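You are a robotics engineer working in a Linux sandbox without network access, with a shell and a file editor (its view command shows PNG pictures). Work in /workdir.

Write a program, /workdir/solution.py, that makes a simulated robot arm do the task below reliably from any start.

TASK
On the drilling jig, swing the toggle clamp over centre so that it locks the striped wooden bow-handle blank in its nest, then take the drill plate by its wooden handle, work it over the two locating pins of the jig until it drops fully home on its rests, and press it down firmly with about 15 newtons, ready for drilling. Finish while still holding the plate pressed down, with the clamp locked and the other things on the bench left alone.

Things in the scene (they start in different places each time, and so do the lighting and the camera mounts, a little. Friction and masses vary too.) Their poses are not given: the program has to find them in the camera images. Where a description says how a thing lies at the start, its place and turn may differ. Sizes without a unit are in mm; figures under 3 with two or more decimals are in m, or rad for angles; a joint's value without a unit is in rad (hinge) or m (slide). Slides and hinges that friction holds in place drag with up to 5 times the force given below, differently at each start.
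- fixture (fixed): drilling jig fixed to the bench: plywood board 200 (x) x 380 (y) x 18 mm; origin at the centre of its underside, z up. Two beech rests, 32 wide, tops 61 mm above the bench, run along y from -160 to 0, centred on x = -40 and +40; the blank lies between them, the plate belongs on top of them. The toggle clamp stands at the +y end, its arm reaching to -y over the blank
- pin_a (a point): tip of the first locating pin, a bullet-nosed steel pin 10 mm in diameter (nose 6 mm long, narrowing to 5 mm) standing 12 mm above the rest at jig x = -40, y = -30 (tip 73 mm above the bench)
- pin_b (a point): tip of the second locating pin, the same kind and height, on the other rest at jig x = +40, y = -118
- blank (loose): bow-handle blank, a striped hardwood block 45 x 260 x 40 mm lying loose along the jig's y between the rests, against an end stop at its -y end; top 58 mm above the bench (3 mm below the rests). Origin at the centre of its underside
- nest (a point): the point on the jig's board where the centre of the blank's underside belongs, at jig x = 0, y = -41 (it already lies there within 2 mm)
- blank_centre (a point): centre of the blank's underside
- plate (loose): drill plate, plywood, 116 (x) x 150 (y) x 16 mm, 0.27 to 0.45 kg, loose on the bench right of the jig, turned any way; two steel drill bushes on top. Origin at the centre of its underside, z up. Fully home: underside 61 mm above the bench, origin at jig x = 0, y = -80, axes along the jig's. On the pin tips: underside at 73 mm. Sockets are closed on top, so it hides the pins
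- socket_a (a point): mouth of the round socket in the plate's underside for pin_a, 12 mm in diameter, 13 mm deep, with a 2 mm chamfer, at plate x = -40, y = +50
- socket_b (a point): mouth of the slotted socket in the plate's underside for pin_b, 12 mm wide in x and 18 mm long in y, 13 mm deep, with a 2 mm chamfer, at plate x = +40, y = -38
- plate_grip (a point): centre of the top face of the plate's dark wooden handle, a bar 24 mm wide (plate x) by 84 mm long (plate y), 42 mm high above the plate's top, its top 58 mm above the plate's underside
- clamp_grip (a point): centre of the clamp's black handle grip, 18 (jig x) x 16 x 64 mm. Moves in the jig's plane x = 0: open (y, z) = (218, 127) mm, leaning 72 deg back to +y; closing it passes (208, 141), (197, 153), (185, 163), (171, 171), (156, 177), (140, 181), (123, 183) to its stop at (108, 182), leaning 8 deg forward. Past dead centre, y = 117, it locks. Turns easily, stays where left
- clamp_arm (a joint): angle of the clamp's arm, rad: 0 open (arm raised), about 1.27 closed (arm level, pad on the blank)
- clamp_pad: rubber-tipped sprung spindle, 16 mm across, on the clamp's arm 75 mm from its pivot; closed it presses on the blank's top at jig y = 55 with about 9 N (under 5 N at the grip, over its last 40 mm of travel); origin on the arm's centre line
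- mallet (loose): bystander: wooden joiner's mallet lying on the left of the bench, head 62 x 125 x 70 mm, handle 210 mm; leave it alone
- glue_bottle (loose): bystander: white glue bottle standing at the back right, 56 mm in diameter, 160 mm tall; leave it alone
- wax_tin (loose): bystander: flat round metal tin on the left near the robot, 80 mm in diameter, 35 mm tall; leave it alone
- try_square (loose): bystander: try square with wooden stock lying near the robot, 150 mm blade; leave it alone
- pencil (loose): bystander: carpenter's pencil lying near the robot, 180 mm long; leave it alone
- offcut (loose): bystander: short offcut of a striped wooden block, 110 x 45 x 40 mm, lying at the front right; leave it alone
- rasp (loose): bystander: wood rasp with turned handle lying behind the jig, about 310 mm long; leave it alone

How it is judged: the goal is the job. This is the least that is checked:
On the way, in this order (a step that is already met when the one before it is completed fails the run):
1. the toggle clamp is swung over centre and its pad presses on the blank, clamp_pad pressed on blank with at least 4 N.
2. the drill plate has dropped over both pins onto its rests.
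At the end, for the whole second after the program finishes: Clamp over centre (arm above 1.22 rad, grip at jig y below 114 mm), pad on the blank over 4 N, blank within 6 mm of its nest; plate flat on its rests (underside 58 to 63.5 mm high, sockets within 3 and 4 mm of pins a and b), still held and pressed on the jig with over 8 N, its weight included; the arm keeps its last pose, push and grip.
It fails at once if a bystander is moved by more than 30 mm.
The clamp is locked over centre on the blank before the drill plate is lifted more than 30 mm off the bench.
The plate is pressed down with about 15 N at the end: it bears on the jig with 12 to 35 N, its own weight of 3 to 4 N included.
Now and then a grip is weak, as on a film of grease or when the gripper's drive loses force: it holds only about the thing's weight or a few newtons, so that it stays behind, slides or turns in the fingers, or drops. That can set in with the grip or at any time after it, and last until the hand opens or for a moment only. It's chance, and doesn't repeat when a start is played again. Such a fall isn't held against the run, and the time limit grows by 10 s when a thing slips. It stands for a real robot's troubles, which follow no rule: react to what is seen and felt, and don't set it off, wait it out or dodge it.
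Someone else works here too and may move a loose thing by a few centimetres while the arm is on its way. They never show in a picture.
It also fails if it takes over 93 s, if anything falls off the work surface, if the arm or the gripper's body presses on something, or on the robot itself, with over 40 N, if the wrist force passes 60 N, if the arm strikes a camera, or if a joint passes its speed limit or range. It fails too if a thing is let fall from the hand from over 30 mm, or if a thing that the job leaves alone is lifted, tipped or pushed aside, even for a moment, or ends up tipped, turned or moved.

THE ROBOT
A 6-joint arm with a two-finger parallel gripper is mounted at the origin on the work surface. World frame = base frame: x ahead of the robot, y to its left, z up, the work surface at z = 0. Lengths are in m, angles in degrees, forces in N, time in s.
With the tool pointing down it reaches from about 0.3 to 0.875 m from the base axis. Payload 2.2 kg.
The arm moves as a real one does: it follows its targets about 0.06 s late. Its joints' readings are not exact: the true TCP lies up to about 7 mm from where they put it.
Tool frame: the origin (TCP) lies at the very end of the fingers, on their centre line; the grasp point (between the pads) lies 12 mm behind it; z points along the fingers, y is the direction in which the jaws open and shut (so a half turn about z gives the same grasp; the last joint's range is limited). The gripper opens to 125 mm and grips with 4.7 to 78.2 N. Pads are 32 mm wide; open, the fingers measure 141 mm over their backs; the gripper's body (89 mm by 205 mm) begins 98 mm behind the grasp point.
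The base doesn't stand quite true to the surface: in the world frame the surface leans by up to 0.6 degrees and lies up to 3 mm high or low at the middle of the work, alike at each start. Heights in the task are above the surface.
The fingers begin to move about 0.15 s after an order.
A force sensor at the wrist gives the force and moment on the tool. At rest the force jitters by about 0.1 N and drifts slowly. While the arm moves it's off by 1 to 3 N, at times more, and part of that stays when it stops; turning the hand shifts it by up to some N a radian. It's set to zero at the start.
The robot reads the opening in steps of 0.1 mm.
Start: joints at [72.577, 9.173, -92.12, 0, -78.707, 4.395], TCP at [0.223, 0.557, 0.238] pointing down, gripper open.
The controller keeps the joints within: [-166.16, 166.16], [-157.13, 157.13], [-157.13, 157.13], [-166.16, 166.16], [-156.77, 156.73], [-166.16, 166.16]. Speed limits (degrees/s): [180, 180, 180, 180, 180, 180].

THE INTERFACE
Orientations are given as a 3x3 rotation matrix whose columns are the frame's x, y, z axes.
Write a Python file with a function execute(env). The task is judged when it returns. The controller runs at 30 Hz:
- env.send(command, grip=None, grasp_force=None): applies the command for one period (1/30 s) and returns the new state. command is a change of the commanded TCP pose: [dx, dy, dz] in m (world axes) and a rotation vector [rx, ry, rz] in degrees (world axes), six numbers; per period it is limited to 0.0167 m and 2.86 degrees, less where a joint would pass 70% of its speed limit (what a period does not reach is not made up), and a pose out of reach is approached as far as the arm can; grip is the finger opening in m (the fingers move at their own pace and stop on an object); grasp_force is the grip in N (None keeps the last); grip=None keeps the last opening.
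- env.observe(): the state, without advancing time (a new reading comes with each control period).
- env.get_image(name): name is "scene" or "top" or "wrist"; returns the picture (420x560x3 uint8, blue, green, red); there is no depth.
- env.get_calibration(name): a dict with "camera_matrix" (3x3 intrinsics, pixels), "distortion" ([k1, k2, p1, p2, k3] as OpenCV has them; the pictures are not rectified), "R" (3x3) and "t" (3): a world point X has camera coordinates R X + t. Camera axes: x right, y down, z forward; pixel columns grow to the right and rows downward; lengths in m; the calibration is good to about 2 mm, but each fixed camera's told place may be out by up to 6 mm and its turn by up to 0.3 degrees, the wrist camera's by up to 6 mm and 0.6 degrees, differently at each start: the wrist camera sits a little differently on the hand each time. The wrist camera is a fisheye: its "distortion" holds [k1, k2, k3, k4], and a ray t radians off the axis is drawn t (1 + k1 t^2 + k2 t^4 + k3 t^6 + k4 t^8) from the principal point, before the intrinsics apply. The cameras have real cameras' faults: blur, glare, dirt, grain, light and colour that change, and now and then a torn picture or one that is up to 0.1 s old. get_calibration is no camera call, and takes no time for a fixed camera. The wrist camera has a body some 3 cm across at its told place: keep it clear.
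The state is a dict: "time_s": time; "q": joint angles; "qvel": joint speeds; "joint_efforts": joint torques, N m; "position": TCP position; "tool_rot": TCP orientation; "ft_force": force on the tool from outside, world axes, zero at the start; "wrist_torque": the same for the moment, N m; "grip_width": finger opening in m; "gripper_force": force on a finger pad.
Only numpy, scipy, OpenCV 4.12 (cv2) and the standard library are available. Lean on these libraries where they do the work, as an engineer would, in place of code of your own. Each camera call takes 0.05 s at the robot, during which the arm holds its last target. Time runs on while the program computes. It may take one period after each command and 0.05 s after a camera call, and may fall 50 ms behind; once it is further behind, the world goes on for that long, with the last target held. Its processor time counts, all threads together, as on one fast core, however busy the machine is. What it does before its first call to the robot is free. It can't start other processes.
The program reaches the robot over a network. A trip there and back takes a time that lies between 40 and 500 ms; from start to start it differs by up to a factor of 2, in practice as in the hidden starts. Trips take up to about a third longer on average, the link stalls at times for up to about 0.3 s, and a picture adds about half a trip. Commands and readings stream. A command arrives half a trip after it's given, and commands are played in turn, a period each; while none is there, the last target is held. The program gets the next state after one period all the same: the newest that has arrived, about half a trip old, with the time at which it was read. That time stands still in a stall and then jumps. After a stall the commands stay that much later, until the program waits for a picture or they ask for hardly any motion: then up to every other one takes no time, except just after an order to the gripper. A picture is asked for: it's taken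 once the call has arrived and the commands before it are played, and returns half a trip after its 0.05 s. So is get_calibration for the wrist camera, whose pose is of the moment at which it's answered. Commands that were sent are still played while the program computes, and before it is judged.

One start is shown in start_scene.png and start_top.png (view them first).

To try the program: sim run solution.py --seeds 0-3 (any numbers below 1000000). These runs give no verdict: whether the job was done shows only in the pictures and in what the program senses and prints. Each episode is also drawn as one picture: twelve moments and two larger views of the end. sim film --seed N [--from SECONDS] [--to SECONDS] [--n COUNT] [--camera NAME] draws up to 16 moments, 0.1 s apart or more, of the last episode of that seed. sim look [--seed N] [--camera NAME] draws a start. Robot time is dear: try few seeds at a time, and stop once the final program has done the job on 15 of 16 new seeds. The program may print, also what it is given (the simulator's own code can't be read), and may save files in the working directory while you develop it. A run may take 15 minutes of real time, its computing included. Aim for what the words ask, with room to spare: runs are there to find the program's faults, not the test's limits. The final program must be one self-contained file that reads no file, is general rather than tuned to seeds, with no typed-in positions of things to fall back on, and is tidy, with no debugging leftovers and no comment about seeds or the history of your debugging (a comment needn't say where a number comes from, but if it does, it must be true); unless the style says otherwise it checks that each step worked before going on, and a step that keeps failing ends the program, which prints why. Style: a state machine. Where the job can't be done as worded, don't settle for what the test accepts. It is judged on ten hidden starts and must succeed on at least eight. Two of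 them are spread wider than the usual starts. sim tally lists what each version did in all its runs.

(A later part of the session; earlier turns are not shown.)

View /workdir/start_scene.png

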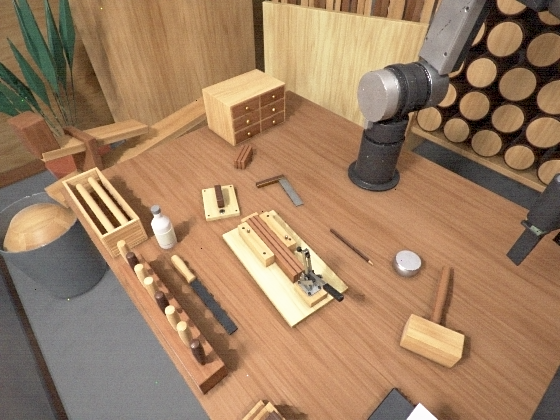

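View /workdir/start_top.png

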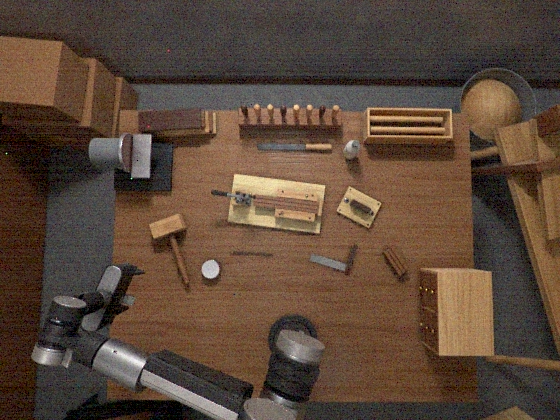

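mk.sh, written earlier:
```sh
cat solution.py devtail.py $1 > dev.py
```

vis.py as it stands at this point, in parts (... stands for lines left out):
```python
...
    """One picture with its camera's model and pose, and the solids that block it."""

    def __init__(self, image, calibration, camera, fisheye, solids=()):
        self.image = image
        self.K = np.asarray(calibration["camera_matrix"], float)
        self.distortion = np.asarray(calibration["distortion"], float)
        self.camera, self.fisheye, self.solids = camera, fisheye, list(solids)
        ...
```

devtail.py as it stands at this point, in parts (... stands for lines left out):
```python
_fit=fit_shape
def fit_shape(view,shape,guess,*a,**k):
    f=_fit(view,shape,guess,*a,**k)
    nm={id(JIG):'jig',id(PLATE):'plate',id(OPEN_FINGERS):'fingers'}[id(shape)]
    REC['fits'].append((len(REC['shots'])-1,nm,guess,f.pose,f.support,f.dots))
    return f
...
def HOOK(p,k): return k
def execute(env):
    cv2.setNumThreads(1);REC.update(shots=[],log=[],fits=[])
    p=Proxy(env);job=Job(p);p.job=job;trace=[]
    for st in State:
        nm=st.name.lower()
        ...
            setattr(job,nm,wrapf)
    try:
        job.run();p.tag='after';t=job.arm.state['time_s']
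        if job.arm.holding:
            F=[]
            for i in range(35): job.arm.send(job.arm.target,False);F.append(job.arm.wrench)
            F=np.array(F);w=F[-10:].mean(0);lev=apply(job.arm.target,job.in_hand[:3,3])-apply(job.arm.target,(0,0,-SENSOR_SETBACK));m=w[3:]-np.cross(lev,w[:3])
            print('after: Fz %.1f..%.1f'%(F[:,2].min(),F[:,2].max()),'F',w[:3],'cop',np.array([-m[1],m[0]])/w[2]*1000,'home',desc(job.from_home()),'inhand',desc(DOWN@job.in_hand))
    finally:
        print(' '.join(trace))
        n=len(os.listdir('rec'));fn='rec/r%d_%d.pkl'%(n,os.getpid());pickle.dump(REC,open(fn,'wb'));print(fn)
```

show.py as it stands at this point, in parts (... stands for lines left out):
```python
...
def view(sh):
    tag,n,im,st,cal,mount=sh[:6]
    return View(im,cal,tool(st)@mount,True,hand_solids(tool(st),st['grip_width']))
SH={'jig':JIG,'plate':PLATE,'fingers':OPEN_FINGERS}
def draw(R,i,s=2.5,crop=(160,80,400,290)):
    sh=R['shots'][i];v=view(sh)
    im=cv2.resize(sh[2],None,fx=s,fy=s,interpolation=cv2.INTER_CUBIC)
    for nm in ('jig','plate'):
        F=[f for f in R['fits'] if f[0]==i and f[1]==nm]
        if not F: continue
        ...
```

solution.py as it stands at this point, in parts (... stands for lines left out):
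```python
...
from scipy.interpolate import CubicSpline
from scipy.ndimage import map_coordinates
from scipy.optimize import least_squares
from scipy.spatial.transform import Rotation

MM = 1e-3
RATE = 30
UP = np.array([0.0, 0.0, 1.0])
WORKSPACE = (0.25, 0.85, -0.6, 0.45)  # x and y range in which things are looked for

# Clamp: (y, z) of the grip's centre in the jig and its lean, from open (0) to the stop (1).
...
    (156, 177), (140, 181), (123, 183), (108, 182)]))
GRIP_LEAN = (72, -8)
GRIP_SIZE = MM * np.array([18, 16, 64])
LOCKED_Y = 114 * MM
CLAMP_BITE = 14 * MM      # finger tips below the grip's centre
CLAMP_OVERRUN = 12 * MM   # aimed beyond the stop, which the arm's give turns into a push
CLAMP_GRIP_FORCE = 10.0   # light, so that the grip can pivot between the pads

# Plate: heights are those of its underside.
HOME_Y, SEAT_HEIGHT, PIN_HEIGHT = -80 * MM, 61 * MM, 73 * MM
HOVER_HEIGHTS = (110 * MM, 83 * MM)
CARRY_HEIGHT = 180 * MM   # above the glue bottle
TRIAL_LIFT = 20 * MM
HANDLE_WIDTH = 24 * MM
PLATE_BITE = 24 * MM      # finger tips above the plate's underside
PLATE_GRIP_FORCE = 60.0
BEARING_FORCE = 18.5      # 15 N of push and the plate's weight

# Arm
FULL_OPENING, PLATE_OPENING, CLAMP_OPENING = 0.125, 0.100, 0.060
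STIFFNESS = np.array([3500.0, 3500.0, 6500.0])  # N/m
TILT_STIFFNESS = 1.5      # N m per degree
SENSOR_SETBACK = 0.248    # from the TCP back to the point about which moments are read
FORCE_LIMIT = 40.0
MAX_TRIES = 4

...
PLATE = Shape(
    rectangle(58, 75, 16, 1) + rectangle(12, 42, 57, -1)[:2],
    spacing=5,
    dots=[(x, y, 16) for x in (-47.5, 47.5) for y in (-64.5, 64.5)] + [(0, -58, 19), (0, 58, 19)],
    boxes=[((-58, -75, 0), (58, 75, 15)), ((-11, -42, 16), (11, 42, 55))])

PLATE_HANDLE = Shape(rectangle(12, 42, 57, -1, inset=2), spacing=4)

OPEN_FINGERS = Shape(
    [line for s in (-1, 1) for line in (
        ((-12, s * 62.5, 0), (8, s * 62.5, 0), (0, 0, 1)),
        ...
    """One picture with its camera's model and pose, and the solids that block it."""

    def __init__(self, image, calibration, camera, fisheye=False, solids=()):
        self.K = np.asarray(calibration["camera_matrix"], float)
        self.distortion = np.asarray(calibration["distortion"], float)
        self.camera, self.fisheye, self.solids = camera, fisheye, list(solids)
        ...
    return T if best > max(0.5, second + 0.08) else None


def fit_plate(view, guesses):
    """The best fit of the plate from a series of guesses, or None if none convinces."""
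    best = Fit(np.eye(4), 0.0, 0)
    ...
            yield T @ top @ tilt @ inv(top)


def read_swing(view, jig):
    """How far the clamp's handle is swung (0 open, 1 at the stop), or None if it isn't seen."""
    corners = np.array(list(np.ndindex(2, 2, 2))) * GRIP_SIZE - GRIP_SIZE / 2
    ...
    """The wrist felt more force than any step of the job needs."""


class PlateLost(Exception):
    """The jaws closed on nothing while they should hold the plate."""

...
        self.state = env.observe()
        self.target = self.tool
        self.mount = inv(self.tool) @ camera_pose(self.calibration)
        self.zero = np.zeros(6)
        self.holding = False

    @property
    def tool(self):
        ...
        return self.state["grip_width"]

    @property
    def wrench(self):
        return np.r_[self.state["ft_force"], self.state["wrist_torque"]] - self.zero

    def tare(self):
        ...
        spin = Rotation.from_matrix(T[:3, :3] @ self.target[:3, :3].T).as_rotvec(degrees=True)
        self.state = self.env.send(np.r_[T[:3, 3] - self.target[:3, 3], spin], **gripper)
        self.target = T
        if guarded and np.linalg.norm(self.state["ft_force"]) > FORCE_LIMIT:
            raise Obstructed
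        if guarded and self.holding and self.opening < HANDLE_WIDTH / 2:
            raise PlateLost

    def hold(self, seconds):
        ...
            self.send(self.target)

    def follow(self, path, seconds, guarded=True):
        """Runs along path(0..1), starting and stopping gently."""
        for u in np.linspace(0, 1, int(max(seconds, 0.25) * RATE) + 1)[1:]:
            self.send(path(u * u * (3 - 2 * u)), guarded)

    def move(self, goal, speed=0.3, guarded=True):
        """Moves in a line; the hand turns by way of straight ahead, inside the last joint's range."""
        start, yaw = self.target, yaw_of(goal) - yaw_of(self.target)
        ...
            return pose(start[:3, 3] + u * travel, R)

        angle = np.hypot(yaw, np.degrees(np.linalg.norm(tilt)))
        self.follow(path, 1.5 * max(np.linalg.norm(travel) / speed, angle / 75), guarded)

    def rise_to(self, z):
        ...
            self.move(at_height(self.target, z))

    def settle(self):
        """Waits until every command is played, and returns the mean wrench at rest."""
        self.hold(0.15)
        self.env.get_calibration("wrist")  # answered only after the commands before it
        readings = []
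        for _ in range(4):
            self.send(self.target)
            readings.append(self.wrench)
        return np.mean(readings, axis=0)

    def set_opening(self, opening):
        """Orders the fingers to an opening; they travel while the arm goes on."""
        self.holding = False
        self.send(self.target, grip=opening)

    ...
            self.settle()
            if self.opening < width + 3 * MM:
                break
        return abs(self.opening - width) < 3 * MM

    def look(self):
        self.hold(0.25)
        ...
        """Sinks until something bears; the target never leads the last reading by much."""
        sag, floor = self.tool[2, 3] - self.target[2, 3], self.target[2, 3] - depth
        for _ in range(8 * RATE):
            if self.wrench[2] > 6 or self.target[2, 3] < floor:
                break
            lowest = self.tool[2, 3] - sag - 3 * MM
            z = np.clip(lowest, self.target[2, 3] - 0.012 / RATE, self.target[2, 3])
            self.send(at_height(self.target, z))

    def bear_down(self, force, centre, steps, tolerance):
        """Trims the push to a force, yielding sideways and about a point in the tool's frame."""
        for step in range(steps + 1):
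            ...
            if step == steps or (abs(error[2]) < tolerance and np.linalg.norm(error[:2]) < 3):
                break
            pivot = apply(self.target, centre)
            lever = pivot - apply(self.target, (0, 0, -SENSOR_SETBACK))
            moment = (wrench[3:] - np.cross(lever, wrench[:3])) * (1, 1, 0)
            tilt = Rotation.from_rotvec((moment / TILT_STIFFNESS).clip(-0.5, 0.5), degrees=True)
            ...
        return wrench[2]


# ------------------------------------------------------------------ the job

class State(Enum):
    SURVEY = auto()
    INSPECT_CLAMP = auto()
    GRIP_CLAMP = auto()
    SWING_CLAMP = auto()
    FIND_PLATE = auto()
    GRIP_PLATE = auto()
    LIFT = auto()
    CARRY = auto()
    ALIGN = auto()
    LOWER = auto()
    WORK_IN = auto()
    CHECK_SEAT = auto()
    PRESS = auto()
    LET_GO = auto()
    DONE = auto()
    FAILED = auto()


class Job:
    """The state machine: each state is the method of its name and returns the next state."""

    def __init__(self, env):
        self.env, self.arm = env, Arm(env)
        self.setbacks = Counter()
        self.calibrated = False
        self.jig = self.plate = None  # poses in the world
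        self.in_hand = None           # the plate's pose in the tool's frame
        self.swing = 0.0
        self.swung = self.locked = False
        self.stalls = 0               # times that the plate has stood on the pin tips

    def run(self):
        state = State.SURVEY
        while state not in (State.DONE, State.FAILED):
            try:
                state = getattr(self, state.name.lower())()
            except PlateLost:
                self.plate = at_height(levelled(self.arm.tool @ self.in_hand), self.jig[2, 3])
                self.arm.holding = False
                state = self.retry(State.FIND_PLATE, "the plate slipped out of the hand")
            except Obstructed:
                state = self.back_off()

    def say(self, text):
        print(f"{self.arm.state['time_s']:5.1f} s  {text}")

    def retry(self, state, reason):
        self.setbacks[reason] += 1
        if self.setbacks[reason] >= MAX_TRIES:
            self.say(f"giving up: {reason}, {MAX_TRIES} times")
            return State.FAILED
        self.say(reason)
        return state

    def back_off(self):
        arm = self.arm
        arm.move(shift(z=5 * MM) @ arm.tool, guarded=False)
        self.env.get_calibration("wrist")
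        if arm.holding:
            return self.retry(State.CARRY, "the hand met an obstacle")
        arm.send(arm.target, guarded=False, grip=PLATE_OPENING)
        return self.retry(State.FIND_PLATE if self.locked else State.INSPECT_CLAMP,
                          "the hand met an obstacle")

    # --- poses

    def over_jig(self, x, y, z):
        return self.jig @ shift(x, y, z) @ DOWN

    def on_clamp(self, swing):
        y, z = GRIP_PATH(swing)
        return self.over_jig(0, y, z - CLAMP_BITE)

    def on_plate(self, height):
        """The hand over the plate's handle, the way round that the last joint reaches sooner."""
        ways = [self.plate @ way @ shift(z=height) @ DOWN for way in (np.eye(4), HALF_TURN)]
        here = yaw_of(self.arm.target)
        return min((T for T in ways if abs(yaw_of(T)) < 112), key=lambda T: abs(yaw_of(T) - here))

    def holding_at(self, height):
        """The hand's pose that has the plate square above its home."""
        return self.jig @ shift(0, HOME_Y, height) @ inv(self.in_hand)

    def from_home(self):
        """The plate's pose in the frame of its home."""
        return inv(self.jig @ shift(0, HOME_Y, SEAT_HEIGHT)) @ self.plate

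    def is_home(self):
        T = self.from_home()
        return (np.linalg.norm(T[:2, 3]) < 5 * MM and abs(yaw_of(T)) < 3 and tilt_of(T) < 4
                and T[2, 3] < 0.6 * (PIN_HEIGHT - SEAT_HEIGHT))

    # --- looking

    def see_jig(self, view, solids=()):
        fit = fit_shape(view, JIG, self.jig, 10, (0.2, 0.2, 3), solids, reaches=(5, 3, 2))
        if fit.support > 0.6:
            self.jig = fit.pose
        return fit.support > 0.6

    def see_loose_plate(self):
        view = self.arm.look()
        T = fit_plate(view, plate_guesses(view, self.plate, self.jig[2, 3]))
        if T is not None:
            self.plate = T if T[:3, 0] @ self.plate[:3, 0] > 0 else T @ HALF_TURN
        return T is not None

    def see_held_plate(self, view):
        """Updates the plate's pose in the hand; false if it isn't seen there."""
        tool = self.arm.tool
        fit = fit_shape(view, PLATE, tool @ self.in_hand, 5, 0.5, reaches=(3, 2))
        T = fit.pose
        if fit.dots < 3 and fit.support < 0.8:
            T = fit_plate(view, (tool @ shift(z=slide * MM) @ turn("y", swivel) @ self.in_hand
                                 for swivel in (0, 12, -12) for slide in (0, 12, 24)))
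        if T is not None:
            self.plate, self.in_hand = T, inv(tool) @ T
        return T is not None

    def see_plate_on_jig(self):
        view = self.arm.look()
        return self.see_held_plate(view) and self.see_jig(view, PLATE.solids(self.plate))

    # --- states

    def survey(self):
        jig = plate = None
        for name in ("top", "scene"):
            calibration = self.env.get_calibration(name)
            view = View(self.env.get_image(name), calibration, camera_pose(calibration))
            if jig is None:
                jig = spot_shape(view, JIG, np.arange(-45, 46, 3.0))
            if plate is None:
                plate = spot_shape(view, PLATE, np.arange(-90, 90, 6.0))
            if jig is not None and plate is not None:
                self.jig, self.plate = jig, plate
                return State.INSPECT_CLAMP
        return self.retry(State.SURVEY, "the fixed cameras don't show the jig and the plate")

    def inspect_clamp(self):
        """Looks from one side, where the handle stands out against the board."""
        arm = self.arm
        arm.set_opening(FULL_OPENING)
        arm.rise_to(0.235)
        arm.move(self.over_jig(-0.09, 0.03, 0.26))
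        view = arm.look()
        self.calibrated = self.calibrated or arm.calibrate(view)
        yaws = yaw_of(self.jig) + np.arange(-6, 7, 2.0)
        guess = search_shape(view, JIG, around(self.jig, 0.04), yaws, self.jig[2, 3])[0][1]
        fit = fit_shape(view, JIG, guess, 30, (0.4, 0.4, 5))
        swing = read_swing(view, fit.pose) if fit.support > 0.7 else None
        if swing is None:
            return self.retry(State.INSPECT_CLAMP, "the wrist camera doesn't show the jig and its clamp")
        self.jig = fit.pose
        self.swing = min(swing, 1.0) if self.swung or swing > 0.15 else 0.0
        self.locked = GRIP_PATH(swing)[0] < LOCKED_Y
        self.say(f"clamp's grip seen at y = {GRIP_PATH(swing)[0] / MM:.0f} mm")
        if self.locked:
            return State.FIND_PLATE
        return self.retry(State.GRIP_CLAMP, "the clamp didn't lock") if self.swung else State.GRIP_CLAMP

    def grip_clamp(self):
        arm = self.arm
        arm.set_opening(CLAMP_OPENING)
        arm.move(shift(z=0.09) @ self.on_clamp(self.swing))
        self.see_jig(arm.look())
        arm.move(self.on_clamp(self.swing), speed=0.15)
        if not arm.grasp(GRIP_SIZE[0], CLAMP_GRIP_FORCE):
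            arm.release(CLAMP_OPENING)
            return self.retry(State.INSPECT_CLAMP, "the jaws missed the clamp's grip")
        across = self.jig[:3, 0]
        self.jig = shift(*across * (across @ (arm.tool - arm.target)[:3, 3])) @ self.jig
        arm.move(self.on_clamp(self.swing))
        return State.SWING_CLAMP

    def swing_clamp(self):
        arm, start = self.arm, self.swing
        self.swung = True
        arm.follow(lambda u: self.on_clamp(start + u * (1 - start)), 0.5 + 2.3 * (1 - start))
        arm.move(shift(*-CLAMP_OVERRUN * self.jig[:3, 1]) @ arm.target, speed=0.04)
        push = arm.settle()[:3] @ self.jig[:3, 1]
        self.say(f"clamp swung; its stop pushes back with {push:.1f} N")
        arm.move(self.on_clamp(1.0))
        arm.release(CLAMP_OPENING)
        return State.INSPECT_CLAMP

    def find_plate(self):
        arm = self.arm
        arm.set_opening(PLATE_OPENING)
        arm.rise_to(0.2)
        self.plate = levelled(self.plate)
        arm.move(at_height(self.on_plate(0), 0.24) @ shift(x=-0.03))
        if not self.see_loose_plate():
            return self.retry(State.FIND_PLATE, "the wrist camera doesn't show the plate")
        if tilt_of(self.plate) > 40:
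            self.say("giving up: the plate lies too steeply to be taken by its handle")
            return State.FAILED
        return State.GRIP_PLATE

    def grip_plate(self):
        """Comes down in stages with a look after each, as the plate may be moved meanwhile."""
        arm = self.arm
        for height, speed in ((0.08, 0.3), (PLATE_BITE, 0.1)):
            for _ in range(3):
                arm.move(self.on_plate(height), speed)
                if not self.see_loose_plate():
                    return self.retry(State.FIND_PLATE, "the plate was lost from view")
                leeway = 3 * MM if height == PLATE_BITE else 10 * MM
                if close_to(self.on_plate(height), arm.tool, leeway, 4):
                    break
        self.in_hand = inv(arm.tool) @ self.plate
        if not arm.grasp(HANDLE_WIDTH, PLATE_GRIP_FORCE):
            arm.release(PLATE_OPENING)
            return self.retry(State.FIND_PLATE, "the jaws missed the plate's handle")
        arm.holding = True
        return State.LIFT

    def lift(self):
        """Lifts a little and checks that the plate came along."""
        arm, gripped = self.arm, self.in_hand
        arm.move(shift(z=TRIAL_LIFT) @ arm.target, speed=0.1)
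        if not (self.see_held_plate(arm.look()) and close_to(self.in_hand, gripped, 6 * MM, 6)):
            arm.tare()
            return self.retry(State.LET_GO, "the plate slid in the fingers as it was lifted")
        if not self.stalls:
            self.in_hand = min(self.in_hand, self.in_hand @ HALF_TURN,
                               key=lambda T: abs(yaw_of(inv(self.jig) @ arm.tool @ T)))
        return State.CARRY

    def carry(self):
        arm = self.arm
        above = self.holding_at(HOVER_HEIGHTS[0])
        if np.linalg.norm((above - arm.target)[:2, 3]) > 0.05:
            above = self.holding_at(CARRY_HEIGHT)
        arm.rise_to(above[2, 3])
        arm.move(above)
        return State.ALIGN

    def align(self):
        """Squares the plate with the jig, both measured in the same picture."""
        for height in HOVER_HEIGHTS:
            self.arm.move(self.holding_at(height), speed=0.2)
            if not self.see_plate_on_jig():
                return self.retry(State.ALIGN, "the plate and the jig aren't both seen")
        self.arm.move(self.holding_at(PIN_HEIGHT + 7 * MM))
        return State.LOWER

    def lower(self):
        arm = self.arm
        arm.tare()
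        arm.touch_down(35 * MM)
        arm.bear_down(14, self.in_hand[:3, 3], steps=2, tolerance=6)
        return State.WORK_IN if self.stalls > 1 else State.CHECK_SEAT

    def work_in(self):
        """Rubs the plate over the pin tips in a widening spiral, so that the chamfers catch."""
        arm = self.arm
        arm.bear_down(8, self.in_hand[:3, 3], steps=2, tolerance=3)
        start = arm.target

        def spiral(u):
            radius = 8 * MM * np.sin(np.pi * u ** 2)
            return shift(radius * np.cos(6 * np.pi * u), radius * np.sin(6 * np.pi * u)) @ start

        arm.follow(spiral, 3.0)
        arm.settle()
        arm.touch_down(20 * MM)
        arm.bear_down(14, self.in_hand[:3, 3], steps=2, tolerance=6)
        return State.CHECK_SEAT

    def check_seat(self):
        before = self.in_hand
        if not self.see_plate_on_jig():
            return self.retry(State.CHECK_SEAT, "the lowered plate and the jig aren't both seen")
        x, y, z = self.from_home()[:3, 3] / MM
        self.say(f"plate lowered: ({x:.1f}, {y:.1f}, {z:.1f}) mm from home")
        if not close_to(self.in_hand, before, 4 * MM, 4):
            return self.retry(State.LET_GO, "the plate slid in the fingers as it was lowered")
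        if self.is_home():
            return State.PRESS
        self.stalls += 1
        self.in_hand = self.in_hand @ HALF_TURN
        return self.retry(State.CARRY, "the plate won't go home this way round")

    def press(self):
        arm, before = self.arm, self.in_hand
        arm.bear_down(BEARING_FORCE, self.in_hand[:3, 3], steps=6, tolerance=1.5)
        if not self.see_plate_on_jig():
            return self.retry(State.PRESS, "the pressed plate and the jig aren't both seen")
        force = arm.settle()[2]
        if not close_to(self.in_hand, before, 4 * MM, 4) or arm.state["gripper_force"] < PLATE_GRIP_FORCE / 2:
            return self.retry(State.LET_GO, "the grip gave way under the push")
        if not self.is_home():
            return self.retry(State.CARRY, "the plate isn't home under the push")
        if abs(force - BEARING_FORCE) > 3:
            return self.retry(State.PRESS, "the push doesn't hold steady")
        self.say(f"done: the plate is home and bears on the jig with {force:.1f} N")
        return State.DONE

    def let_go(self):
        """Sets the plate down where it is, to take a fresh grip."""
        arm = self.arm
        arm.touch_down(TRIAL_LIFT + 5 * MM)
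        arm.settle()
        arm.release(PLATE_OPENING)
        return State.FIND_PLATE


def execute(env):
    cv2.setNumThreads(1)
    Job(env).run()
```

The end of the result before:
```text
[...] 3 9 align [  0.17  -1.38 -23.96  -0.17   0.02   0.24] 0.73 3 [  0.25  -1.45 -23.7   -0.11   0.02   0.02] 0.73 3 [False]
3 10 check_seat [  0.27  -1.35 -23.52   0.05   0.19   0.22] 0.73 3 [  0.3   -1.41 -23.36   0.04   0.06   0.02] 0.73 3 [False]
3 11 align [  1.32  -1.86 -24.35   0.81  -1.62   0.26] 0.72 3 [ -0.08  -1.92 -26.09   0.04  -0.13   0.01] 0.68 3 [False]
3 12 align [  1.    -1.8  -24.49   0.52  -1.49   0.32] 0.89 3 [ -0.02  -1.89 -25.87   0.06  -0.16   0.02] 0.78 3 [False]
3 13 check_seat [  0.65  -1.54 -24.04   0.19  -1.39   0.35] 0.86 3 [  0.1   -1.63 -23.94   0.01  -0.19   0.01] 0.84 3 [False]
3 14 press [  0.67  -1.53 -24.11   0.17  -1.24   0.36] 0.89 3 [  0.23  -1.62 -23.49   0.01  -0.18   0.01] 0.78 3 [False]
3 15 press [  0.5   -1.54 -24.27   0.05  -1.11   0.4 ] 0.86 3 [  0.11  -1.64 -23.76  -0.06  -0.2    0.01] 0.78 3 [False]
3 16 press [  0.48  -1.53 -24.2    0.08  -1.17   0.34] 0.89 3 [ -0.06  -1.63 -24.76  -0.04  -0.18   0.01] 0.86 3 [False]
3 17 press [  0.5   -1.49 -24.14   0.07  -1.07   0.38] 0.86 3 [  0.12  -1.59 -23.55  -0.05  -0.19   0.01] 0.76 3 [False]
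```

```bash
cd /workdir; cat > t10.py <<'E'
from show import *
def steps(k):
    R=load(k);L=R['log'];P=[]
    for i in range(10,len(L)-1):
        tag,s,T=L[i]
        if tag in('lower','press') and all(np.allclose(L[i-j][2],T) for j in range(1,6)) and not np.allclose(L[i+1][2],T):
            Rz=turn('z',np.degrees(np.arctan2(T[1,3],T[0,3])))[:3,:3].T
            F=s['ft_force'];M=s['wrist_torque']-np.cross([0,0,-.273],F)
            P.append((T,np.r_[Rz@F,(Rz@M)[:2]],Rz))
    out=[]
    for (T0,W0,Rz),(T1,W1,_) in zip(P,P[1:]):
        d=(apply(T1,(0,0,.025))-apply(T0,(0,0,.025)))*1000;r=Rotation.from_matrix(T1[:3,:3]@T0[:3,:3].T).as_rotvec()*1000
        if W0[2]>2 and W1[2]>2 and np.linalg.norm(d)<6: out.append((np.r_[Rz@d,(Rz@r)[:2]],W1-W0))
    return out
if __name__=='__main__':
    S=sum([steps(k) for k in sys.argv[1:]],[])
    D=np.array([s[0] for s in S]);W=np.array([s[1] for s in S])
    for d,w in S: print(d,w)
    i=[0,2,4];K=-np.linalg.lstsq(D[:,i],W[:,i],rcond=None)[0].T;print(K.round(3),np.linalg.inv((K+K.T)/2))
    i=[1,3];K=-np.linalg.lstsq(D[:,i],W[:,i],rcond=None)[0].T;print(K.round(3),np.linalg.inv((K+K.T)/2))
E
python3 t10.py 0 1 2 3
```

```text
[-1.6   0.76  0.17 -7.68 -7.61] [ 4.62 -4.04 -2.18  0.82  0.7 ]
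[-0.22 -0.41 -0.86 -1.48  0.75] [-0.48  1.02  0.15 -0.02 -0.  ]
[-0.35 -0.15 -0.85 -1.02  0.74] [-0.86  0.09  3.13  0.15 -0.09]
[-3.23 -0.25  1.12  6.95 -9.74] [ 10.7    2.22 -11.91  -1.09   1.52]
[-0.16  0.39 -1.41 -5.75  6.94] [-4.56 -0.49 12.41  0.51 -0.49]
[-1.43  0.29  0.52 -0.23  1.21] [ 2.7  -1.3  -8.02  0.07  0.19]
[-2.28  1.2   0.62 -8.42 -8.41] [ 8.02 -4.5  -6.84  0.91  1.3 ]
[ 0.07 -0.1  -1.13 -2.52  6.96] [-4.56  0.59  9.    0.19 -0.77]
[-1.23  0.07  0.27 -0.49 -1.94] [ 4.46 -0.76 -6.19  0.08  0.63]
[ 0.03 -0.15 -0.69  0.69  5.48] [-3.73  0.43  6.3   0.02 -0.82]
[-1.05 -0.04  0.29  0.7  -4.31] [ 4.95 -0.27 -6.31 -0.05  0.96]
[ 0.42 -0.11 -0.7   0.45  7.16] [-5.77 -0.63  7.66  0.14 -1.34]
[-1.3  -0.29  0.48  1.28 -8.69] [ 6.73  0.17 -7.58 -0.19  1.4 ]
[ 0.66 -0.25 -0.69 -0.32  7.55] [-5.03  1.02  7.67 -0.04 -0.89]
[-0.8   0.08  0.5  -1.47 -3.46] [ 4.61 -0.18 -6.71 -0.03  0.77]
[ 0.55 -0.01 -0.54 -1.01  6.13] [-5.22  0.7   7.    0.04 -1.18]
[-0.98  0.2   0.57 -0.77 -8.15] [ 6.13 -0.32 -7.59  0.08  1.36]
[ 0.81  0.08 -0.63  0.35  8.02] [-6.38 -0.06  7.84  0.14 -1.36]
[-1.1   0.11  0.59  1.44 -8.68] [ 6.49  0.02 -8.1  -0.14  1.31]
[ 0.83  0.09 -0.67  0.13  7.4 ] [-5.24 -0.41  7.55  0.02 -0.95]
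[-0.68 -0.05  0.49  0.62 -3.86] [ 4.47 -0.66 -6.88 -0.01  0.79]
[ 0.62 -0.22 -0.58  0.28  5.69] [-5.37  0.18  7.44 -0.02 -1.14]
[-0.96 -0.16  0.56 -0.14 -8.35] [ 6.03  0.63 -7.4  -0.14  1.31]
[ 0.81 -0.01 -0.57 -1.16  7.81] [-5.75 -0.    7.77  0.09 -1.18]
[-0.9   0.03  0.64 -0.56 -6.97] [ 5.97  0.13 -7.99  0.    1.2 ]
[ 0.84  0.07 -0.59 -0.58  7.82] [-6.51  0.23  8.04  0.07 -1.41]
[-1.03  0.12  0.63  0.07 -8.73] [ 6.57 -0.02 -8.18 -0.06  1.39]
[ 0.88  0.11 -0.62 -0.27  7.94] [-6.17  0.08  7.92  0.1  -1.23]
[-0.93  0.14  0.62  0.63 -7.43] [ 6.09 -0.26 -8.17 -0.05  1.19]
[ 0.89  0.09 -0.64 -0.14  7.87] [-6.28  0.21  8.37  0.05 -1.28]
[[ 1.6  -1.46  0.47]
 [-1.21  6.01 -0.35]
 [ 0.13  0.04  0.14]] [[ 1.26  0.21 -2.43]
 [ 0.21  0.21 -0.22]
 [-2.43 -0.22 12.03]]
[[ 2.89 -0.11]
 [-0.08  0.1 ]] [[0.36 0.34]
 [0.34 9.96]]
```

```bash
cd /workdir; python3 - <<'E'
s=open('solution.py').read()
def rep(a,b,n=1):
    global s
    assert s.count(a)>=1,a
    s=s.replace(a,b)
def between(a,b,new):
    global s
    i=s.index(a);j=s.index(b,i);s=s[:i]+new+s[j:]
rep("from scipy.spatial.transform","from scipy.signal.windows import tukey\nfrom scipy.spatial.transform")
rep("UP = np.array([0.0, 0.0, 1.0])\n","")
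between("LOCKED_Y =","CLAMP_BITE",'LOCKED_Y, DEAD_CENTRE_Y = 114 * MM, 117 * MM\n')
rep("CLAMP_OVERRUN = 12 * MM ","CLAMP_OVERRUN = 10 * MM ")
between("HOVER_HEIGHTS =","TRIAL_LIFT",'''CARRY_HEIGHT, HOVER_HEIGHT = 110 * MM, 82 * MM
OVER_BOTTLE_HEIGHT = 185 * MM
BOTTLE_BERTH = 160 * MM   # the plate's half diagonal, the bottle's radius and a margin
''')
between("BEARING_FORCE =","\n# Arm","PUSH_FORCE, PLATE_WEIGHT = 15.0, 3.5\n")
between("STIFFNESS =","FORCE_LIMIT",'''DOWN_STIFFNESS = 8000.0   # N/m, pushing straight down on something
GIVE_UP, GIVE_OUT, GIVE_TILT = 0.22 * MM, 0.25 * MM, 0.03  # how the hand yields to 1 N from below
RAMP = 0.4                # s, to gather or lose speed
''')
rep("(-47.5, 47.5) for y in (-64.5, 64.5)","(-48, 48) for y in (-65, 65)")
rep("OPEN_FINGERS = Shape(",'''# Over the jig the plate's sides are plywood on plywood and would mislead a fit.
HELD_PLATE = Shape(rectangle(58, 75, 16, 1)[2:] + rectangle(12, 42, 57, -1)[:2],
                   spacing=4, dots=PLATE.dots / MM, boxes=PLATE.boxes / MM)

OPEN_FINGERS = Shape(''')
rep("        self.K = np.asarray(calibration","        self.image = image\n        self.K = np.asarray(calibration")
between("def fit_plate(","def read_swing",'''def spot_bottle(views):
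    """The place where every view shows something tall and white, or None."""
    X, Y = np.meshgrid(np.arange(*WORKSPACE[:2], 8 * MM), np.arange(*WORKSPACE[2:], 8 * MM))
    scores = []
    for view in views:
        log = np.log(cv2.GaussianBlur(view.image, (0, 0), 1.2) + 12.0)
        bench = np.log(cv2.medianBlur(view.image, 51) + 12.0)
        blue, _, red = np.moveaxis(log - bench, 2, 0)
        white = np.minimum(blue, 1.5 * (blue - red))
        axis = [view.project(np.c_[X.ravel(), Y.ravel(), np.full(X.size, z)])
                for z in np.arange(20, 141, 15) * MM]
        scores.append(np.percentile(sample(white, np.array(axis)), 25, axis=0))
    score = np.min(scores, axis=0)
    places = np.c_[X.ravel(), Y.ravel()]
    best = places[score.argmax()]
    rival = score[np.linalg.norm(places - best, axis=1) > 0.06].max()
    return best if score.max() > max(0.1, 1.5 * rival) else None


def plate_guesses(view, near, radius, bench):
    """Where a loose plate may lie: as expected, flat on the bench, or fallen on the jig."""
    yield near
    region, yaws = around(near, radius), np.arange(0, 180, 6.0)
    yield search_shape(view, PLATE, region, yaws, bench)[0][1]
    handles = [found for height in (0.03, 0.065) for found in
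               search_shape(view, PLATE_HANDLE, region, yaws, bench + height, cell=3 * MM)]
    handles.sort(key=lambda found: -found[0])
    top = shift(z=PLATE_HANDLE.points[0, 2])
    for tilt in (np.eye(4), turn("x", 18), turn("x", -18), turn("y", 18), turn("y", -18)):
        for _, T in handles[:3]:
            yield T @ top @ tilt @ inv(top)


def fit_loose_plate(view, near, radius, bench):
    """The plate's pose from the guess that fits best, or None if none convinces."""
    best = Fit(near, 0.0, 0)
    for guess in plate_guesses(view, near, radius, bench):
        best = max(best, fit_shape(view, PLATE, guess, 30, 8), key=lambda fit: fit.quality)
        if best.quality > 1.5:
            break
    return best.pose if best.support > 0.85 or (best.dots >= 3 and best.quality > 1.1) else None


def fit_held_plate(view, tool, gripped):
    """The plate's pose, given that it can only have slid along the pads, or None."""
    best = Fit(tool, 0.0, 0)
    for slide in (0, 12, 24):
        guess = tool @ shift(z=slide * MM) @ gripped
        fit = fit_shape(view, HELD_PLATE, guess, 15, (0.2, 0.2, 2), reaches=(5, 3, 2))
        best = max(best, fit, key=lambda fit: fit.quality)
        if best.dots >= 3:
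            break
    return best.pose if best.dots >= 2 and best.quality > 0.95 else None


''')
between("class PlateLost","class Arm",'''class Slipped(Exception):
    """The jaws closed on nothing while they should hold something."""


''')
rep("        self.holding = False\n\n    @property\n    def tool","        self.held_width = 0.0\n\n    @property\n    def tool")
rep("self.zero = np.zeros(6)","self.zero = np.zeros(3)")
between("    @property\n    def wrench","    def send",'''    @property
    def force(self):
        return self.state["ft_force"] - self.zero

    def tare(self):
        self.zero = self.zero + self.settle()

''')
rep('''self.holding and self.opening < HANDLE_WIDTH / 2:
            raise PlateLost''','''self.opening < 0.6 * self.held_width:
            raise Slipped''')
between('        """Runs along path','    def move','''        """Runs along path(0..1) at a pace of once in `seconds`, starting and stopping gently."""
        ramp = min(RAMP, np.sqrt(RAMP * max(seconds, 0.05)))
        duration = max(seconds, ramp) + ramp
        pace = tukey(int(duration * RATE) + 2, 2 * ramp / duration)[1:-1]
        for u in np.cumsum(pace) / pace.sum():
            self.send(path(u), guarded)

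''')
rep("1.5 * max(np.linalg.norm(travel) / speed, angle / 75)","max(np.linalg.norm(travel) / speed, angle / 75)")
rep("def move(self, goal, speed=0.3,","def move(self, goal, speed=0.28,")
rep("mean wrench at rest","mean force at rest")
rep("readings.append(self.wrench)","readings.append(self.force)")
rep("        self.holding = False\n        self.send(self.target, grip=opening)","        self.held_width = 0.0\n        self.send(self.target, grip=opening)")
rep('''        return abs(self.opening - width) < 3 * MM
''','''        if abs(self.opening - width) < 3 * MM:
            self.held_width = width
        return self.held_width > 0
''')
rep("self.wrench[2] > 6","self.force[2] > 6")
between("    def bear_down","\n\n# ------------------------------------------------------------------ the job",'''    def bear_down(self, force, pivot):
        """Brings a contact's force to a value, aiming off by as much as the arm will yield."""
        felt = self.settle()[2]
        touching = shift(z=felt / DOWN_STIFFNESS) @ self.target
        centre = apply(touching, pivot)
        out = np.r_[centre[:2], 0] / np.linalg.norm(centre[:2])
        push = 0.8 * force
        for _ in range(7):
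            tilt = Rotation.from_rotvec(push * GIVE_TILT * np.cross((0, 0, 1), out), degrees=True)
            aim = centre - push * (GIVE_OUT * out + (0, 0, GIVE_UP))
            self.move(pose(aim, tilt.as_matrix()) @ shift(*-centre) @ touching)
            error = force - self.settle()[2]
            if abs(error) < 1.2:
                break
            push += 0.75 * error
''')
between("class State(Enum)","def execute",'''class State(Enum):
    SURVEY = auto()
    INSPECT_CLAMP = auto()
    GRIP_CLAMP = auto()
    SWING_CLAMP = auto()
    FIND_PLATE = auto()
    APPROACH_PLATE = auto()
    GRIP_PLATE = auto()
    LIFT = auto()
    CARRY = auto()
    ALIGN = auto()
    LOWER = auto()
    CHECK_SEAT = auto()
    WORK_IN = auto()
    PRESS = auto()
    LET_GO = auto()
    DONE = auto()
    FAILED = auto()


class Job:
    """The state machine: each state is the method of its name and returns the next state."""

    def __init__(self, env):
        self.env, self.arm = env, Arm(env)
        self.setbacks = Counter()
        self.calibrated = False
        self.jig = self.plate = self.bottle = None  # in the world
        self.gripped = self.in_hand = None  # the plate in the tool's frame: as taken, and now
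        self.swing = 0.0
        self.swung = self.stop_felt = self.locked = False
        self.stalls = 0      # times that the plate has stood on the pin tips
        self.worked = False  # whether it has been worked over them since it was lowered

    def run(self):
        state = State.SURVEY
        while state not in (State.DONE, State.FAILED):
            try:
                state = getattr(self, state.name.lower())()
            except Slipped:
                state = self.after_slip()
            except Obstructed:
                state = self.after_obstacle()

    def say(self, text):
        print(f"{self.arm.state['time_s']:5.1f} s  {text}")

    def retry(self, state, reason):
        self.setbacks[reason] += 1
        if self.setbacks[reason] >= MAX_TRIES:
            self.say(f"giving up: {reason}, {MAX_TRIES} times")
            return State.FAILED
        self.say(reason)
        return state

    def after_slip(self):
        self.arm.held_width = 0.0
        if not self.locked:
            return self.retry(State.INSPECT_CLAMP, "the clamp's grip slipped out of the hand")
        self.plate = at_height(levelled(self.arm.tool @ self.in_hand), self.jig[2, 3])
        return self.retry(State.FIND_PLATE, "the plate slipped out of the hand")

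    def after_obstacle(self):
        arm, reason = self.arm, "the hand met an obstacle"
        arm.move(shift(z=3 * MM) @ arm.tool, guarded=False)
        if not self.locked:
            arm.held_width = 0.0
            arm.send(arm.target, guarded=False, grip=CLAMP_OPENING)
        arm.follow(lambda u: arm.target, 0.5, guarded=False)
        if not self.locked:
            return self.retry(State.INSPECT_CLAMP, reason)
        return self.retry(State.CARRY if arm.held_width else State.FIND_PLATE, reason)

    # --- geometry

    def over_jig(self, x, y, z):
        return self.jig @ shift(x, y, z) @ DOWN

    def on_clamp(self, swing):
        y, z = GRIP_PATH(swing)
        return self.over_jig(0, y, z - CLAMP_BITE)

    def on_plate(self, height):
        """The hand over the plate's handle, the nearer way round that the last joint allows."""
        bearing = np.degrees(np.arctan2(self.plate[1, 3], self.plate[0, 3]))
        ways = [self.plate @ way @ shift(z=height) @ DOWN for way in (np.eye(4), HALF_TURN)]
        allowed = [T for T in ways if abs(yaw_of(T) - bearing) < 140 and abs(yaw_of(T)) < 140]
        return min(allowed, key=lambda T: abs(yaw_of(T) - yaw_of(self.arm.target)))

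    def holding_at(self, height):
        """The hand's pose that has the plate square above its home."""
        return self.jig @ shift(0, HOME_Y, height) @ inv(self.in_hand)

    def from_home(self):
        """The plate's pose in the frame of its home."""
        return inv(self.jig @ shift(0, HOME_Y, SEAT_HEIGHT)) @ self.plate

    def is_home(self, height_leeway):
        """Only the right way round can the plate lie this low at this place."""
        T = self.from_home()
        return (np.linalg.norm(T[:2, 3]) < 5 * MM and T[2, 3] < height_leeway
                and abs(T[1, 0]) < np.radians(3) and tilt_of(T) < 4)

    def grip_failed(self):
        return (not close_to(self.in_hand, self.gripped, 5 * MM, 4)
                or self.arm.state["gripper_force"] < PLATE_GRIP_FORCE / 2)

    def give_half_turn(self):
        """Takes the plate's other end for its front."""
        self.plate, self.gripped, self.in_hand = (
            T @ HALF_TURN for T in (self.plate, self.gripped, self.in_hand))

    def bottle_in_way(self, start, end):
        if self.bottle is None:
            return True
        return np.linalg.norm(np.linspace(start, end, 30) - self.bottle, axis=1).min() < BOTTLE_BERTH

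    # --- looking

    def see_jig(self, view, solids=()):
        fit = fit_shape(view, JIG, self.jig, 10, (0.2, 0.2, 3), solids, reaches=(5, 3, 2))
        if fit.support > 0.6:
            self.jig = fit.pose
        return fit.support > 0.6

    def see_loose_plate(self, view, radius=0.1):
        T = fit_loose_plate(view, self.plate, radius, self.jig[2, 3])
        if T is not None:
            T = levelled(T) if tilt_of(T) < 3.5 else T
            self.plate = T if T[:3, 0] @ self.plate[:3, 0] > 0 else T @ HALF_TURN
        return T is not None

    def see_held_plate(self, view):
        T = fit_held_plate(view, self.arm.tool, self.gripped)
        if T is not None:
            self.plate, self.in_hand = T, inv(self.arm.tool) @ T
        return T is not None

    def see_plate_on_jig(self):
        view = self.arm.look()
        return self.see_held_plate(view) and self.see_jig(view, PLATE.solids(self.plate))

    # --- states

    def survey(self):
        views = []
        for name in ("top", "scene"):
            calibration = self.env.get_calibration(name)
            views.append(View(self.env.get_image(name), calibration, camera_pose(calibration)))
        self.bottle = spot_bottle(views)
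        for view in views:
            if self.jig is None:
                self.jig = spot_shape(view, JIG, np.arange(-45, 46, 3.0))
            if self.plate is None:
                self.plate = spot_shape(view, PLATE, np.arange(-90, 90, 6.0))
        if self.jig is None or self.plate is None:
            return self.retry(State.SURVEY, "the fixed cameras don't show the jig and the plate")
        return State.INSPECT_CLAMP

    def inspect_clamp(self):
        """Looks from one side, where the handle stands out against the board."""
        arm, unseen = self.arm, "the wrist camera doesn't show the jig and its clamp"
        arm.set_opening(FULL_OPENING)
        arm.rise_to(self.jig[2, 3] + 0.235)
        arm.move(self.over_jig(-0.09, 0.03 - 0.03 * self.setbacks[unseen], 0.26))
        view = arm.look()
        self.calibrated = self.calibrated or arm.calibrate(view)
        yaws = yaw_of(self.jig) + np.arange(-6, 7, 2.0)
        guess = search_shape(view, JIG, around(self.jig, 0.04), yaws, self.jig[2, 3])[0][1]
        fit = fit_shape(view, JIG, guess, 30, (0.4, 0.4, 5))
        swing = read_swing(view, fit.pose) if fit.support > 0.7 else None
        if swing is None:
            return self.retry(State.INSPECT_CLAMP, unseen)
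        self.jig, grip_y = fit.pose, GRIP_PATH(swing)[0]
        self.swing = min(swing, 1.0) if swing > 0.12 else 0.0
        self.locked = grip_y < (DEAD_CENTRE_Y if self.stop_felt else LOCKED_Y)
        if self.locked:
            self.say(f"clamp locked: its grip is seen at y = {grip_y / MM:.0f} mm")
            return State.FIND_PLATE
        return self.retry(State.GRIP_CLAMP, "the clamp didn't lock") if self.swung else State.GRIP_CLAMP

    def grip_clamp(self):
        arm = self.arm
        arm.set_opening(CLAMP_OPENING)
        arm.move(shift(z=0.09) @ self.on_clamp(self.swing))
        self.see_jig(arm.look())
        arm.move(self.on_clamp(self.swing), speed=0.15)
        if not arm.grasp(GRIP_SIZE[0], CLAMP_GRIP_FORCE):
            arm.release(CLAMP_OPENING)
            return self.retry(State.INSPECT_CLAMP, "the jaws missed the clamp's grip")
        across = self.jig[:3, 0]  # the grip has drawn the hand into the clamp's true plane
        self.jig = shift(*across * (across @ (arm.tool - arm.target)[:3, 3])) @ self.jig
        arm.move(self.on_clamp(self.swing))
        return State.SWING_CLAMP

    def swing_clamp(self):
        arm, start, back = self.arm, self.swing, self.jig[:3, 1]
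        self.swung, self.stop_felt = True, False
        arm.follow(lambda u: self.on_clamp(start + u * (1 - start)), 2.2 * (1 - start))
        arm.move(shift(*-CLAMP_OVERRUN * back) @ arm.target, speed=0.03)
        self.stop_felt = arm.settle() @ back > 8
        arm.move(shift(*0.7 * (arm.tool - arm.target)[:3, 3]) @ arm.target)
        arm.release(CLAMP_OPENING)
        return State.INSPECT_CLAMP

    def find_plate(self):
        arm, unseen = self.arm, "the wrist camera doesn't show the plate"
        tries = self.setbacks[unseen]
        arm.set_opening(PLATE_OPENING)
        arm.rise_to(0.19)
        self.plate = levelled(self.plate)
        arm.move(at_height(self.on_plate(0), 0.22 + 0.03 * tries) @ shift(x=-0.03))
        if not self.see_loose_plate(arm.look(), 0.14 + 0.05 * tries):
            return self.retry(State.FIND_PLATE, unseen)
        if tilt_of(self.plate) > 45:
            self.say("giving up: the plate lies too steeply to be taken by its handle")
            return State.FAILED
        return State.APPROACH_PLATE

    def come_to_plate(self, height, leeway, speed):
        """Brings the hand over the handle until a look confirms it, as the plate may be moved."""
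        for _ in range(3):
            self.arm.move(self.on_plate(height), speed)
            if not self.see_loose_plate(self.arm.look()):
                return False
            if close_to(self.on_plate(height), self.arm.tool, leeway, 5):
                return True
        return False

    def approach_plate(self):
        if not self.come_to_plate(0.08, 30 * MM, 0.28):
            return self.retry(State.FIND_PLATE, "the hand didn't get above the plate")
        return State.GRIP_PLATE

    def grip_plate(self):
        arm = self.arm
        if not self.come_to_plate(PLATE_BITE, 3.5 * MM, 0.1):
            return self.retry(State.FIND_PLATE, "the fingers didn't get beside the plate's handle")
        self.gripped = self.in_hand = inv(self.on_plate(PLATE_BITE)) @ self.plate
        home = self.is_home(5 * MM)
        if home:
            arm.tare()
            arm.zero[2] -= PLATE_WEIGHT  # as if zeroed with the plate hanging in the hand
        if not arm.grasp(HANDLE_WIDTH, PLATE_GRIP_FORCE):
            arm.release(PLATE_OPENING)
            return self.retry(State.FIND_PLATE, "the jaws missed the plate's handle")
        return State.PRESS if home else State.LIFT

    def lift(self):
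        """Lifts a little and checks that the plate came along."""
        arm = self.arm
        arm.move(shift(z=TRIAL_LIFT) @ arm.target, speed=0.08)
        seen = any(self.see_held_plate(arm.look()) for _ in range(2))
        if not seen or self.grip_failed():
            slid = (self.in_hand - self.gripped)[2, 3] if seen else 0.0
            arm.move(shift(z=-np.clip(TRIAL_LIFT - slid, 0, TRIAL_LIFT)) @ arm.target, speed=0.05)
            return self.retry(State.LET_GO, "the grip gave way as the plate was lifted")
        if not self.stalls and self.from_home()[0, 0] < 0:
            self.give_half_turn()
        return State.CARRY

    def carry(self):
        """Keeps the plate low, where a fall does least harm, unless the bottle is in the way."""
        arm, goal = self.arm, self.holding_at(CARRY_HEIGHT)
        start, end = arm.target[:2, 3], goal[:2, 3]
        if np.linalg.norm(end - start) > 0.05 and self.bottle_in_way(start, end):
            goal = self.holding_at(OVER_BOTTLE_HEIGHT)
        arm.rise_to(goal[2, 3])
        arm.move(goal)
        return State.ALIGN

    def align(self):
        """Squares the plate with the jig, both measured in the same picture."""
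        for height in (CARRY_HEIGHT, HOVER_HEIGHT):
            self.arm.move(self.holding_at(height), speed=0.2)
            if not self.see_plate_on_jig():
                return self.retry(State.ALIGN, "the plate and the jig aren't both seen")
        self.arm.move(self.holding_at(HOVER_HEIGHT - 3 * MM))
        return State.LOWER

    def lower(self):
        self.worked = False
        self.arm.tare()
        self.arm.touch_down(0.06)
        return State.CHECK_SEAT

    def check_seat(self):
        if not self.see_plate_on_jig():
            return self.retry(State.CHECK_SEAT, "the lowered plate and the jig aren't both seen")
        x, y, z = self.from_home()[:3, 3]
        self.say(f"plate lowered: ({x / MM:.1f}, {y / MM:.1f}, {z / MM:.1f}) mm from home")
        if self.grip_failed():
            return self.retry(State.LET_GO, "the plate has slid in the fingers")
        if self.is_home(6 * MM):
            return State.PRESS
        started = z < 0.7 * (PIN_HEIGHT - SEAT_HEIGHT)
        if (self.stalls or started) and not self.worked and np.hypot(x, y) < 7 * MM:
            return State.WORK_IN
        self.stalls += 1
        self.give_half_turn()
        return self.retry(State.CARRY, "the plate won't go home this way round")

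    def work_in(self):
        """Rubs the plate over the pin tips in a spiral, so that the chamfers catch."""
        arm, self.worked = self.arm, True
        arm.move(shift(z=(arm.settle()[2] - 8) / DOWN_STIFFNESS) @ arm.target)
        start = arm.target

        def spiral(u):
            radius = 7 * MM * np.sin(np.pi * u ** 2)
            return shift(radius * np.cos(6 * np.pi * u), radius * np.sin(6 * np.pi * u)) @ start

        arm.follow(spiral, 2.5)
        arm.settle()
        arm.touch_down(0.03)
        return State.CHECK_SEAT

    def press(self):
        arm, wanted = self.arm, PUSH_FORCE + PLATE_WEIGHT
        arm.bear_down(wanted, self.in_hand[:3, 3])
        if not self.see_plate_on_jig():
            return self.retry(State.PRESS, "the pressed plate and the jig aren't both seen")
        force = arm.settle()[2]
        if self.grip_failed():
            return self.retry(State.LET_GO, "the grip gave way under the push")
        if not self.is_home(4.5 * MM):
            return self.retry(State.WORK_IN, "the plate isn't home under the push")
        if abs(force - wanted) > 2.5:
            return self.retry(State.PRESS, "the push doesn't hold steady")
        self.say(f"done: the plate is home and bears on the jig with {force:.1f} N")
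        return State.DONE

    def let_go(self):
        """Opens the jaws round the plate, which is resting on something, to grip it afresh."""
        arm = self.arm
        arm.move(arm.tool)
        arm.release(PLATE_OPENING)
        return State.GRIP_PLATE if self.see_loose_plate(arm.look()) else State.FIND_PLATE


''')
open('solution.py','w').write(s)
d=open('devtail.py').read()
d=d.replace("id(OPEN_FINGERS):","id(HELD_PLATE):'held',id(OPEN_FINGERS):").replace("if job.arm.holding:","if job.arm.held_width and job.locked:").replace("F.append(job.arm.wrench)","F.append(np.r_[job.arm.force,job.arm.state['wrist_torque']-REC['m0']])").replace("-SENSOR_SETBACK","-.248")
d=d.replace("    p=Proxy(env);job=Job(p);","    p=Proxy(env);job=Job(p);tr=job.arm.tare\n    def tare(): tr();REC['m0']=job.arm.state['wrist_torque']\n    job.arm.tare=tare;")
d=d.replace("print(' '.join(trace))","print(' '.join(trace),'bottle',job.bottle)")
open('devtail.py','w').write(d)
d=open('show.py').read()
d=d.replace("'plate':PLATE,","'plate':PLATE,'held':HELD_PLATE,").replace("('jig','plate')","('jig','plate','held')")
open('show.py','w').write(d)
E
sh mk.sh; sim run dev.py --seeds 7-10
```

```text
seed 7: ran (47.04 s, 1.04 s of it while the program computed)
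  peaks (forces smoothed over 0.04 s; joint_speed as a share of its limit): {'wrist_N': 21.72, 'joint_speed': 0.42}
  printed:
     16.2 s  clamp locked: its grip is seen at y = 111 mm
     32.2 s  plate lowered: (2.2, -0.2, 13.7) mm from home
     32.2 s  the plate won't go home this way round
     41.6 s  plate lowered: (1.4, 0.0, 2.0) mm from home
     44.2 s  done: the plate is home and bears on the jig with 18.1 N
    after: Fz 18.0..18.2 F [-4.66 -2.52 18.13] cop [-19.21  67.09] home [ 1.33  0.07  1.76 -0.11  0.22 -0.08] inhand [  -0.18   -0.59  -25.37 -179.91   -0.01   -0.  ]
    survey@0.1 inspect_clamp@0.1 grip_clamp@4.7 swing_clamp@8.9 inspect_clamp@14.0 find_plate@16.2 approach_plate@19.3 grip_plate@21.0 lift@23.7 carry@24.9 align@27.4 lower@29.8 check_seat@31.5 carry@32.2 align@35.5 lower@37.9 check_seat@40.9 press@41.6 bottle [ 0.76 -0.23]
    rec/r7_14968.pkl
seed 8: ran (44.48 s, 1.04 s of it while the program computed)
  peaks (forces smoothed over 0.04 s; joint_speed as a share of its limit): {'wrist_N': 21.11, 'joint_speed': 0.43}; upsets: ['plate was moved 16 mm at 20.5 s']
  printed:
     16.8 s  clamp locked: its grip is seen at y = 109 mm
     35.2 s  plate lowered: (1.5, -0.2, 1.2) mm from home
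     41.7 s  done: the plate is home and bears on the jig with 19.4 N
    after: Fz 19.2..19.5 F [-1.5   2.26 19.39] cop [-49.75 -26.67] home [ 1.46 -0.17  1.28  0.    0.19 -0.07] inhand [  0.03  -0.52 -25.5  179.82  -0.01  -0.  ]
    survey@0.2 inspect_clamp@0.2 grip_clamp@5.1 swing_clamp@9.5 inspect_clamp@14.6 find_plate@16.8 approach_plate@19.7 grip_plate@21.4 lift@24.3 carry@25.7 align@28.2 lower@31.2 check_seat@34.5 press@35.2 bottle None
    rec/r6_14970.pkl
seed 9: ran (40.18 s, 1.09 s of it while the program computed)
  peaks (forces smoothed over 0.04 s; joint_speed as a share of its limit): {'wrist_N': 20.01, 'joint_speed': 0.55}; upsets: ['plate was moved 22 mm at 20.2 s']
  printed:
     16.9 s  clamp locked: its grip is seen at y = 108 mm
     34.6 s  plate lowered: (1.5, -0.5, 2.7) mm from home
     37.4 s  done: the plate is home and bears on the jig with 18.9 N
    after: Fz 18.8..19.0 F [-3.46  2.95 18.92] cop [-53.6   -7.76] home [ 1.49 -0.64  2.47  0.07  0.25 -0.01] inhand [  -0.28   -1.9   -23.72 -179.88    0.02   -0.  ]
    survey@0.1 inspect_clamp@0.1 grip_clamp@5.3 swing_clamp@9.6 inspect_clamp@14.7 find_plate@16.9 approach_plate@19.5 grip_plate@21.1 lift@23.9 carry@25.2 align@27.7 lower@30.7 check_seat@33.9 press@34.6 bottle [ 0.7  -0.25]
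    rec/r4_14973.pkl
seed 10: ran (42.19 s, 1.03 s of it while the program computed)
  peaks (forces smoothed over 0.04 s; joint_speed as a share of its limit): {'wrist_N': 21.93, 'joint_speed': 0.41}
  printed:
     15.4 s  clamp locked: its grip is seen at y = 109 mm
     29.1 s  plate lowered: (3.3, 0.5, 14.2) mm from home
     29.1 s  the plate won't go home this way round
     37.3 s  plate lowered: (1.6, -0.1, 2.6) mm from home
     39.5 s  done: the plate is home and bears on the jig with 17.7 N
    after: Fz 17.5..17.8 F [-1.47 -2.66 17.69] cop [-32.22  70.74] home [ 1.63 -0.22  2.43  0.12  0.16 -0.03] inhand [ -0.82  -1.31 -24.2  179.8    0.01  -0.  ]
    survey@0.1 inspect_clamp@0.1 grip_clamp@4.3 swing_clamp@8.4 inspect_clamp@13.4 find_plate@15.4 approach_plate@17.8 grip_plate@19.3 lift@21.8 carry@23.0 align@24.9 lower@27.1 check_seat@28.6 carry@29.1 align@32.4 lower@34.6 check_seat@36.7 press@37.3 bottle [ 0.72 -0.27]
    rec/r5_14974.pkl
seed 7 drawn, picture: /workdir/pics/film_11_7.png
seed 8 drawn, picture: /workdir/pics/film_11_8.png
seed 9 drawn, picture: /workdir/pics/film_11_9.png
seed 10 drawn, picture: /workdir/pics/film_11_10.png
4 run
```

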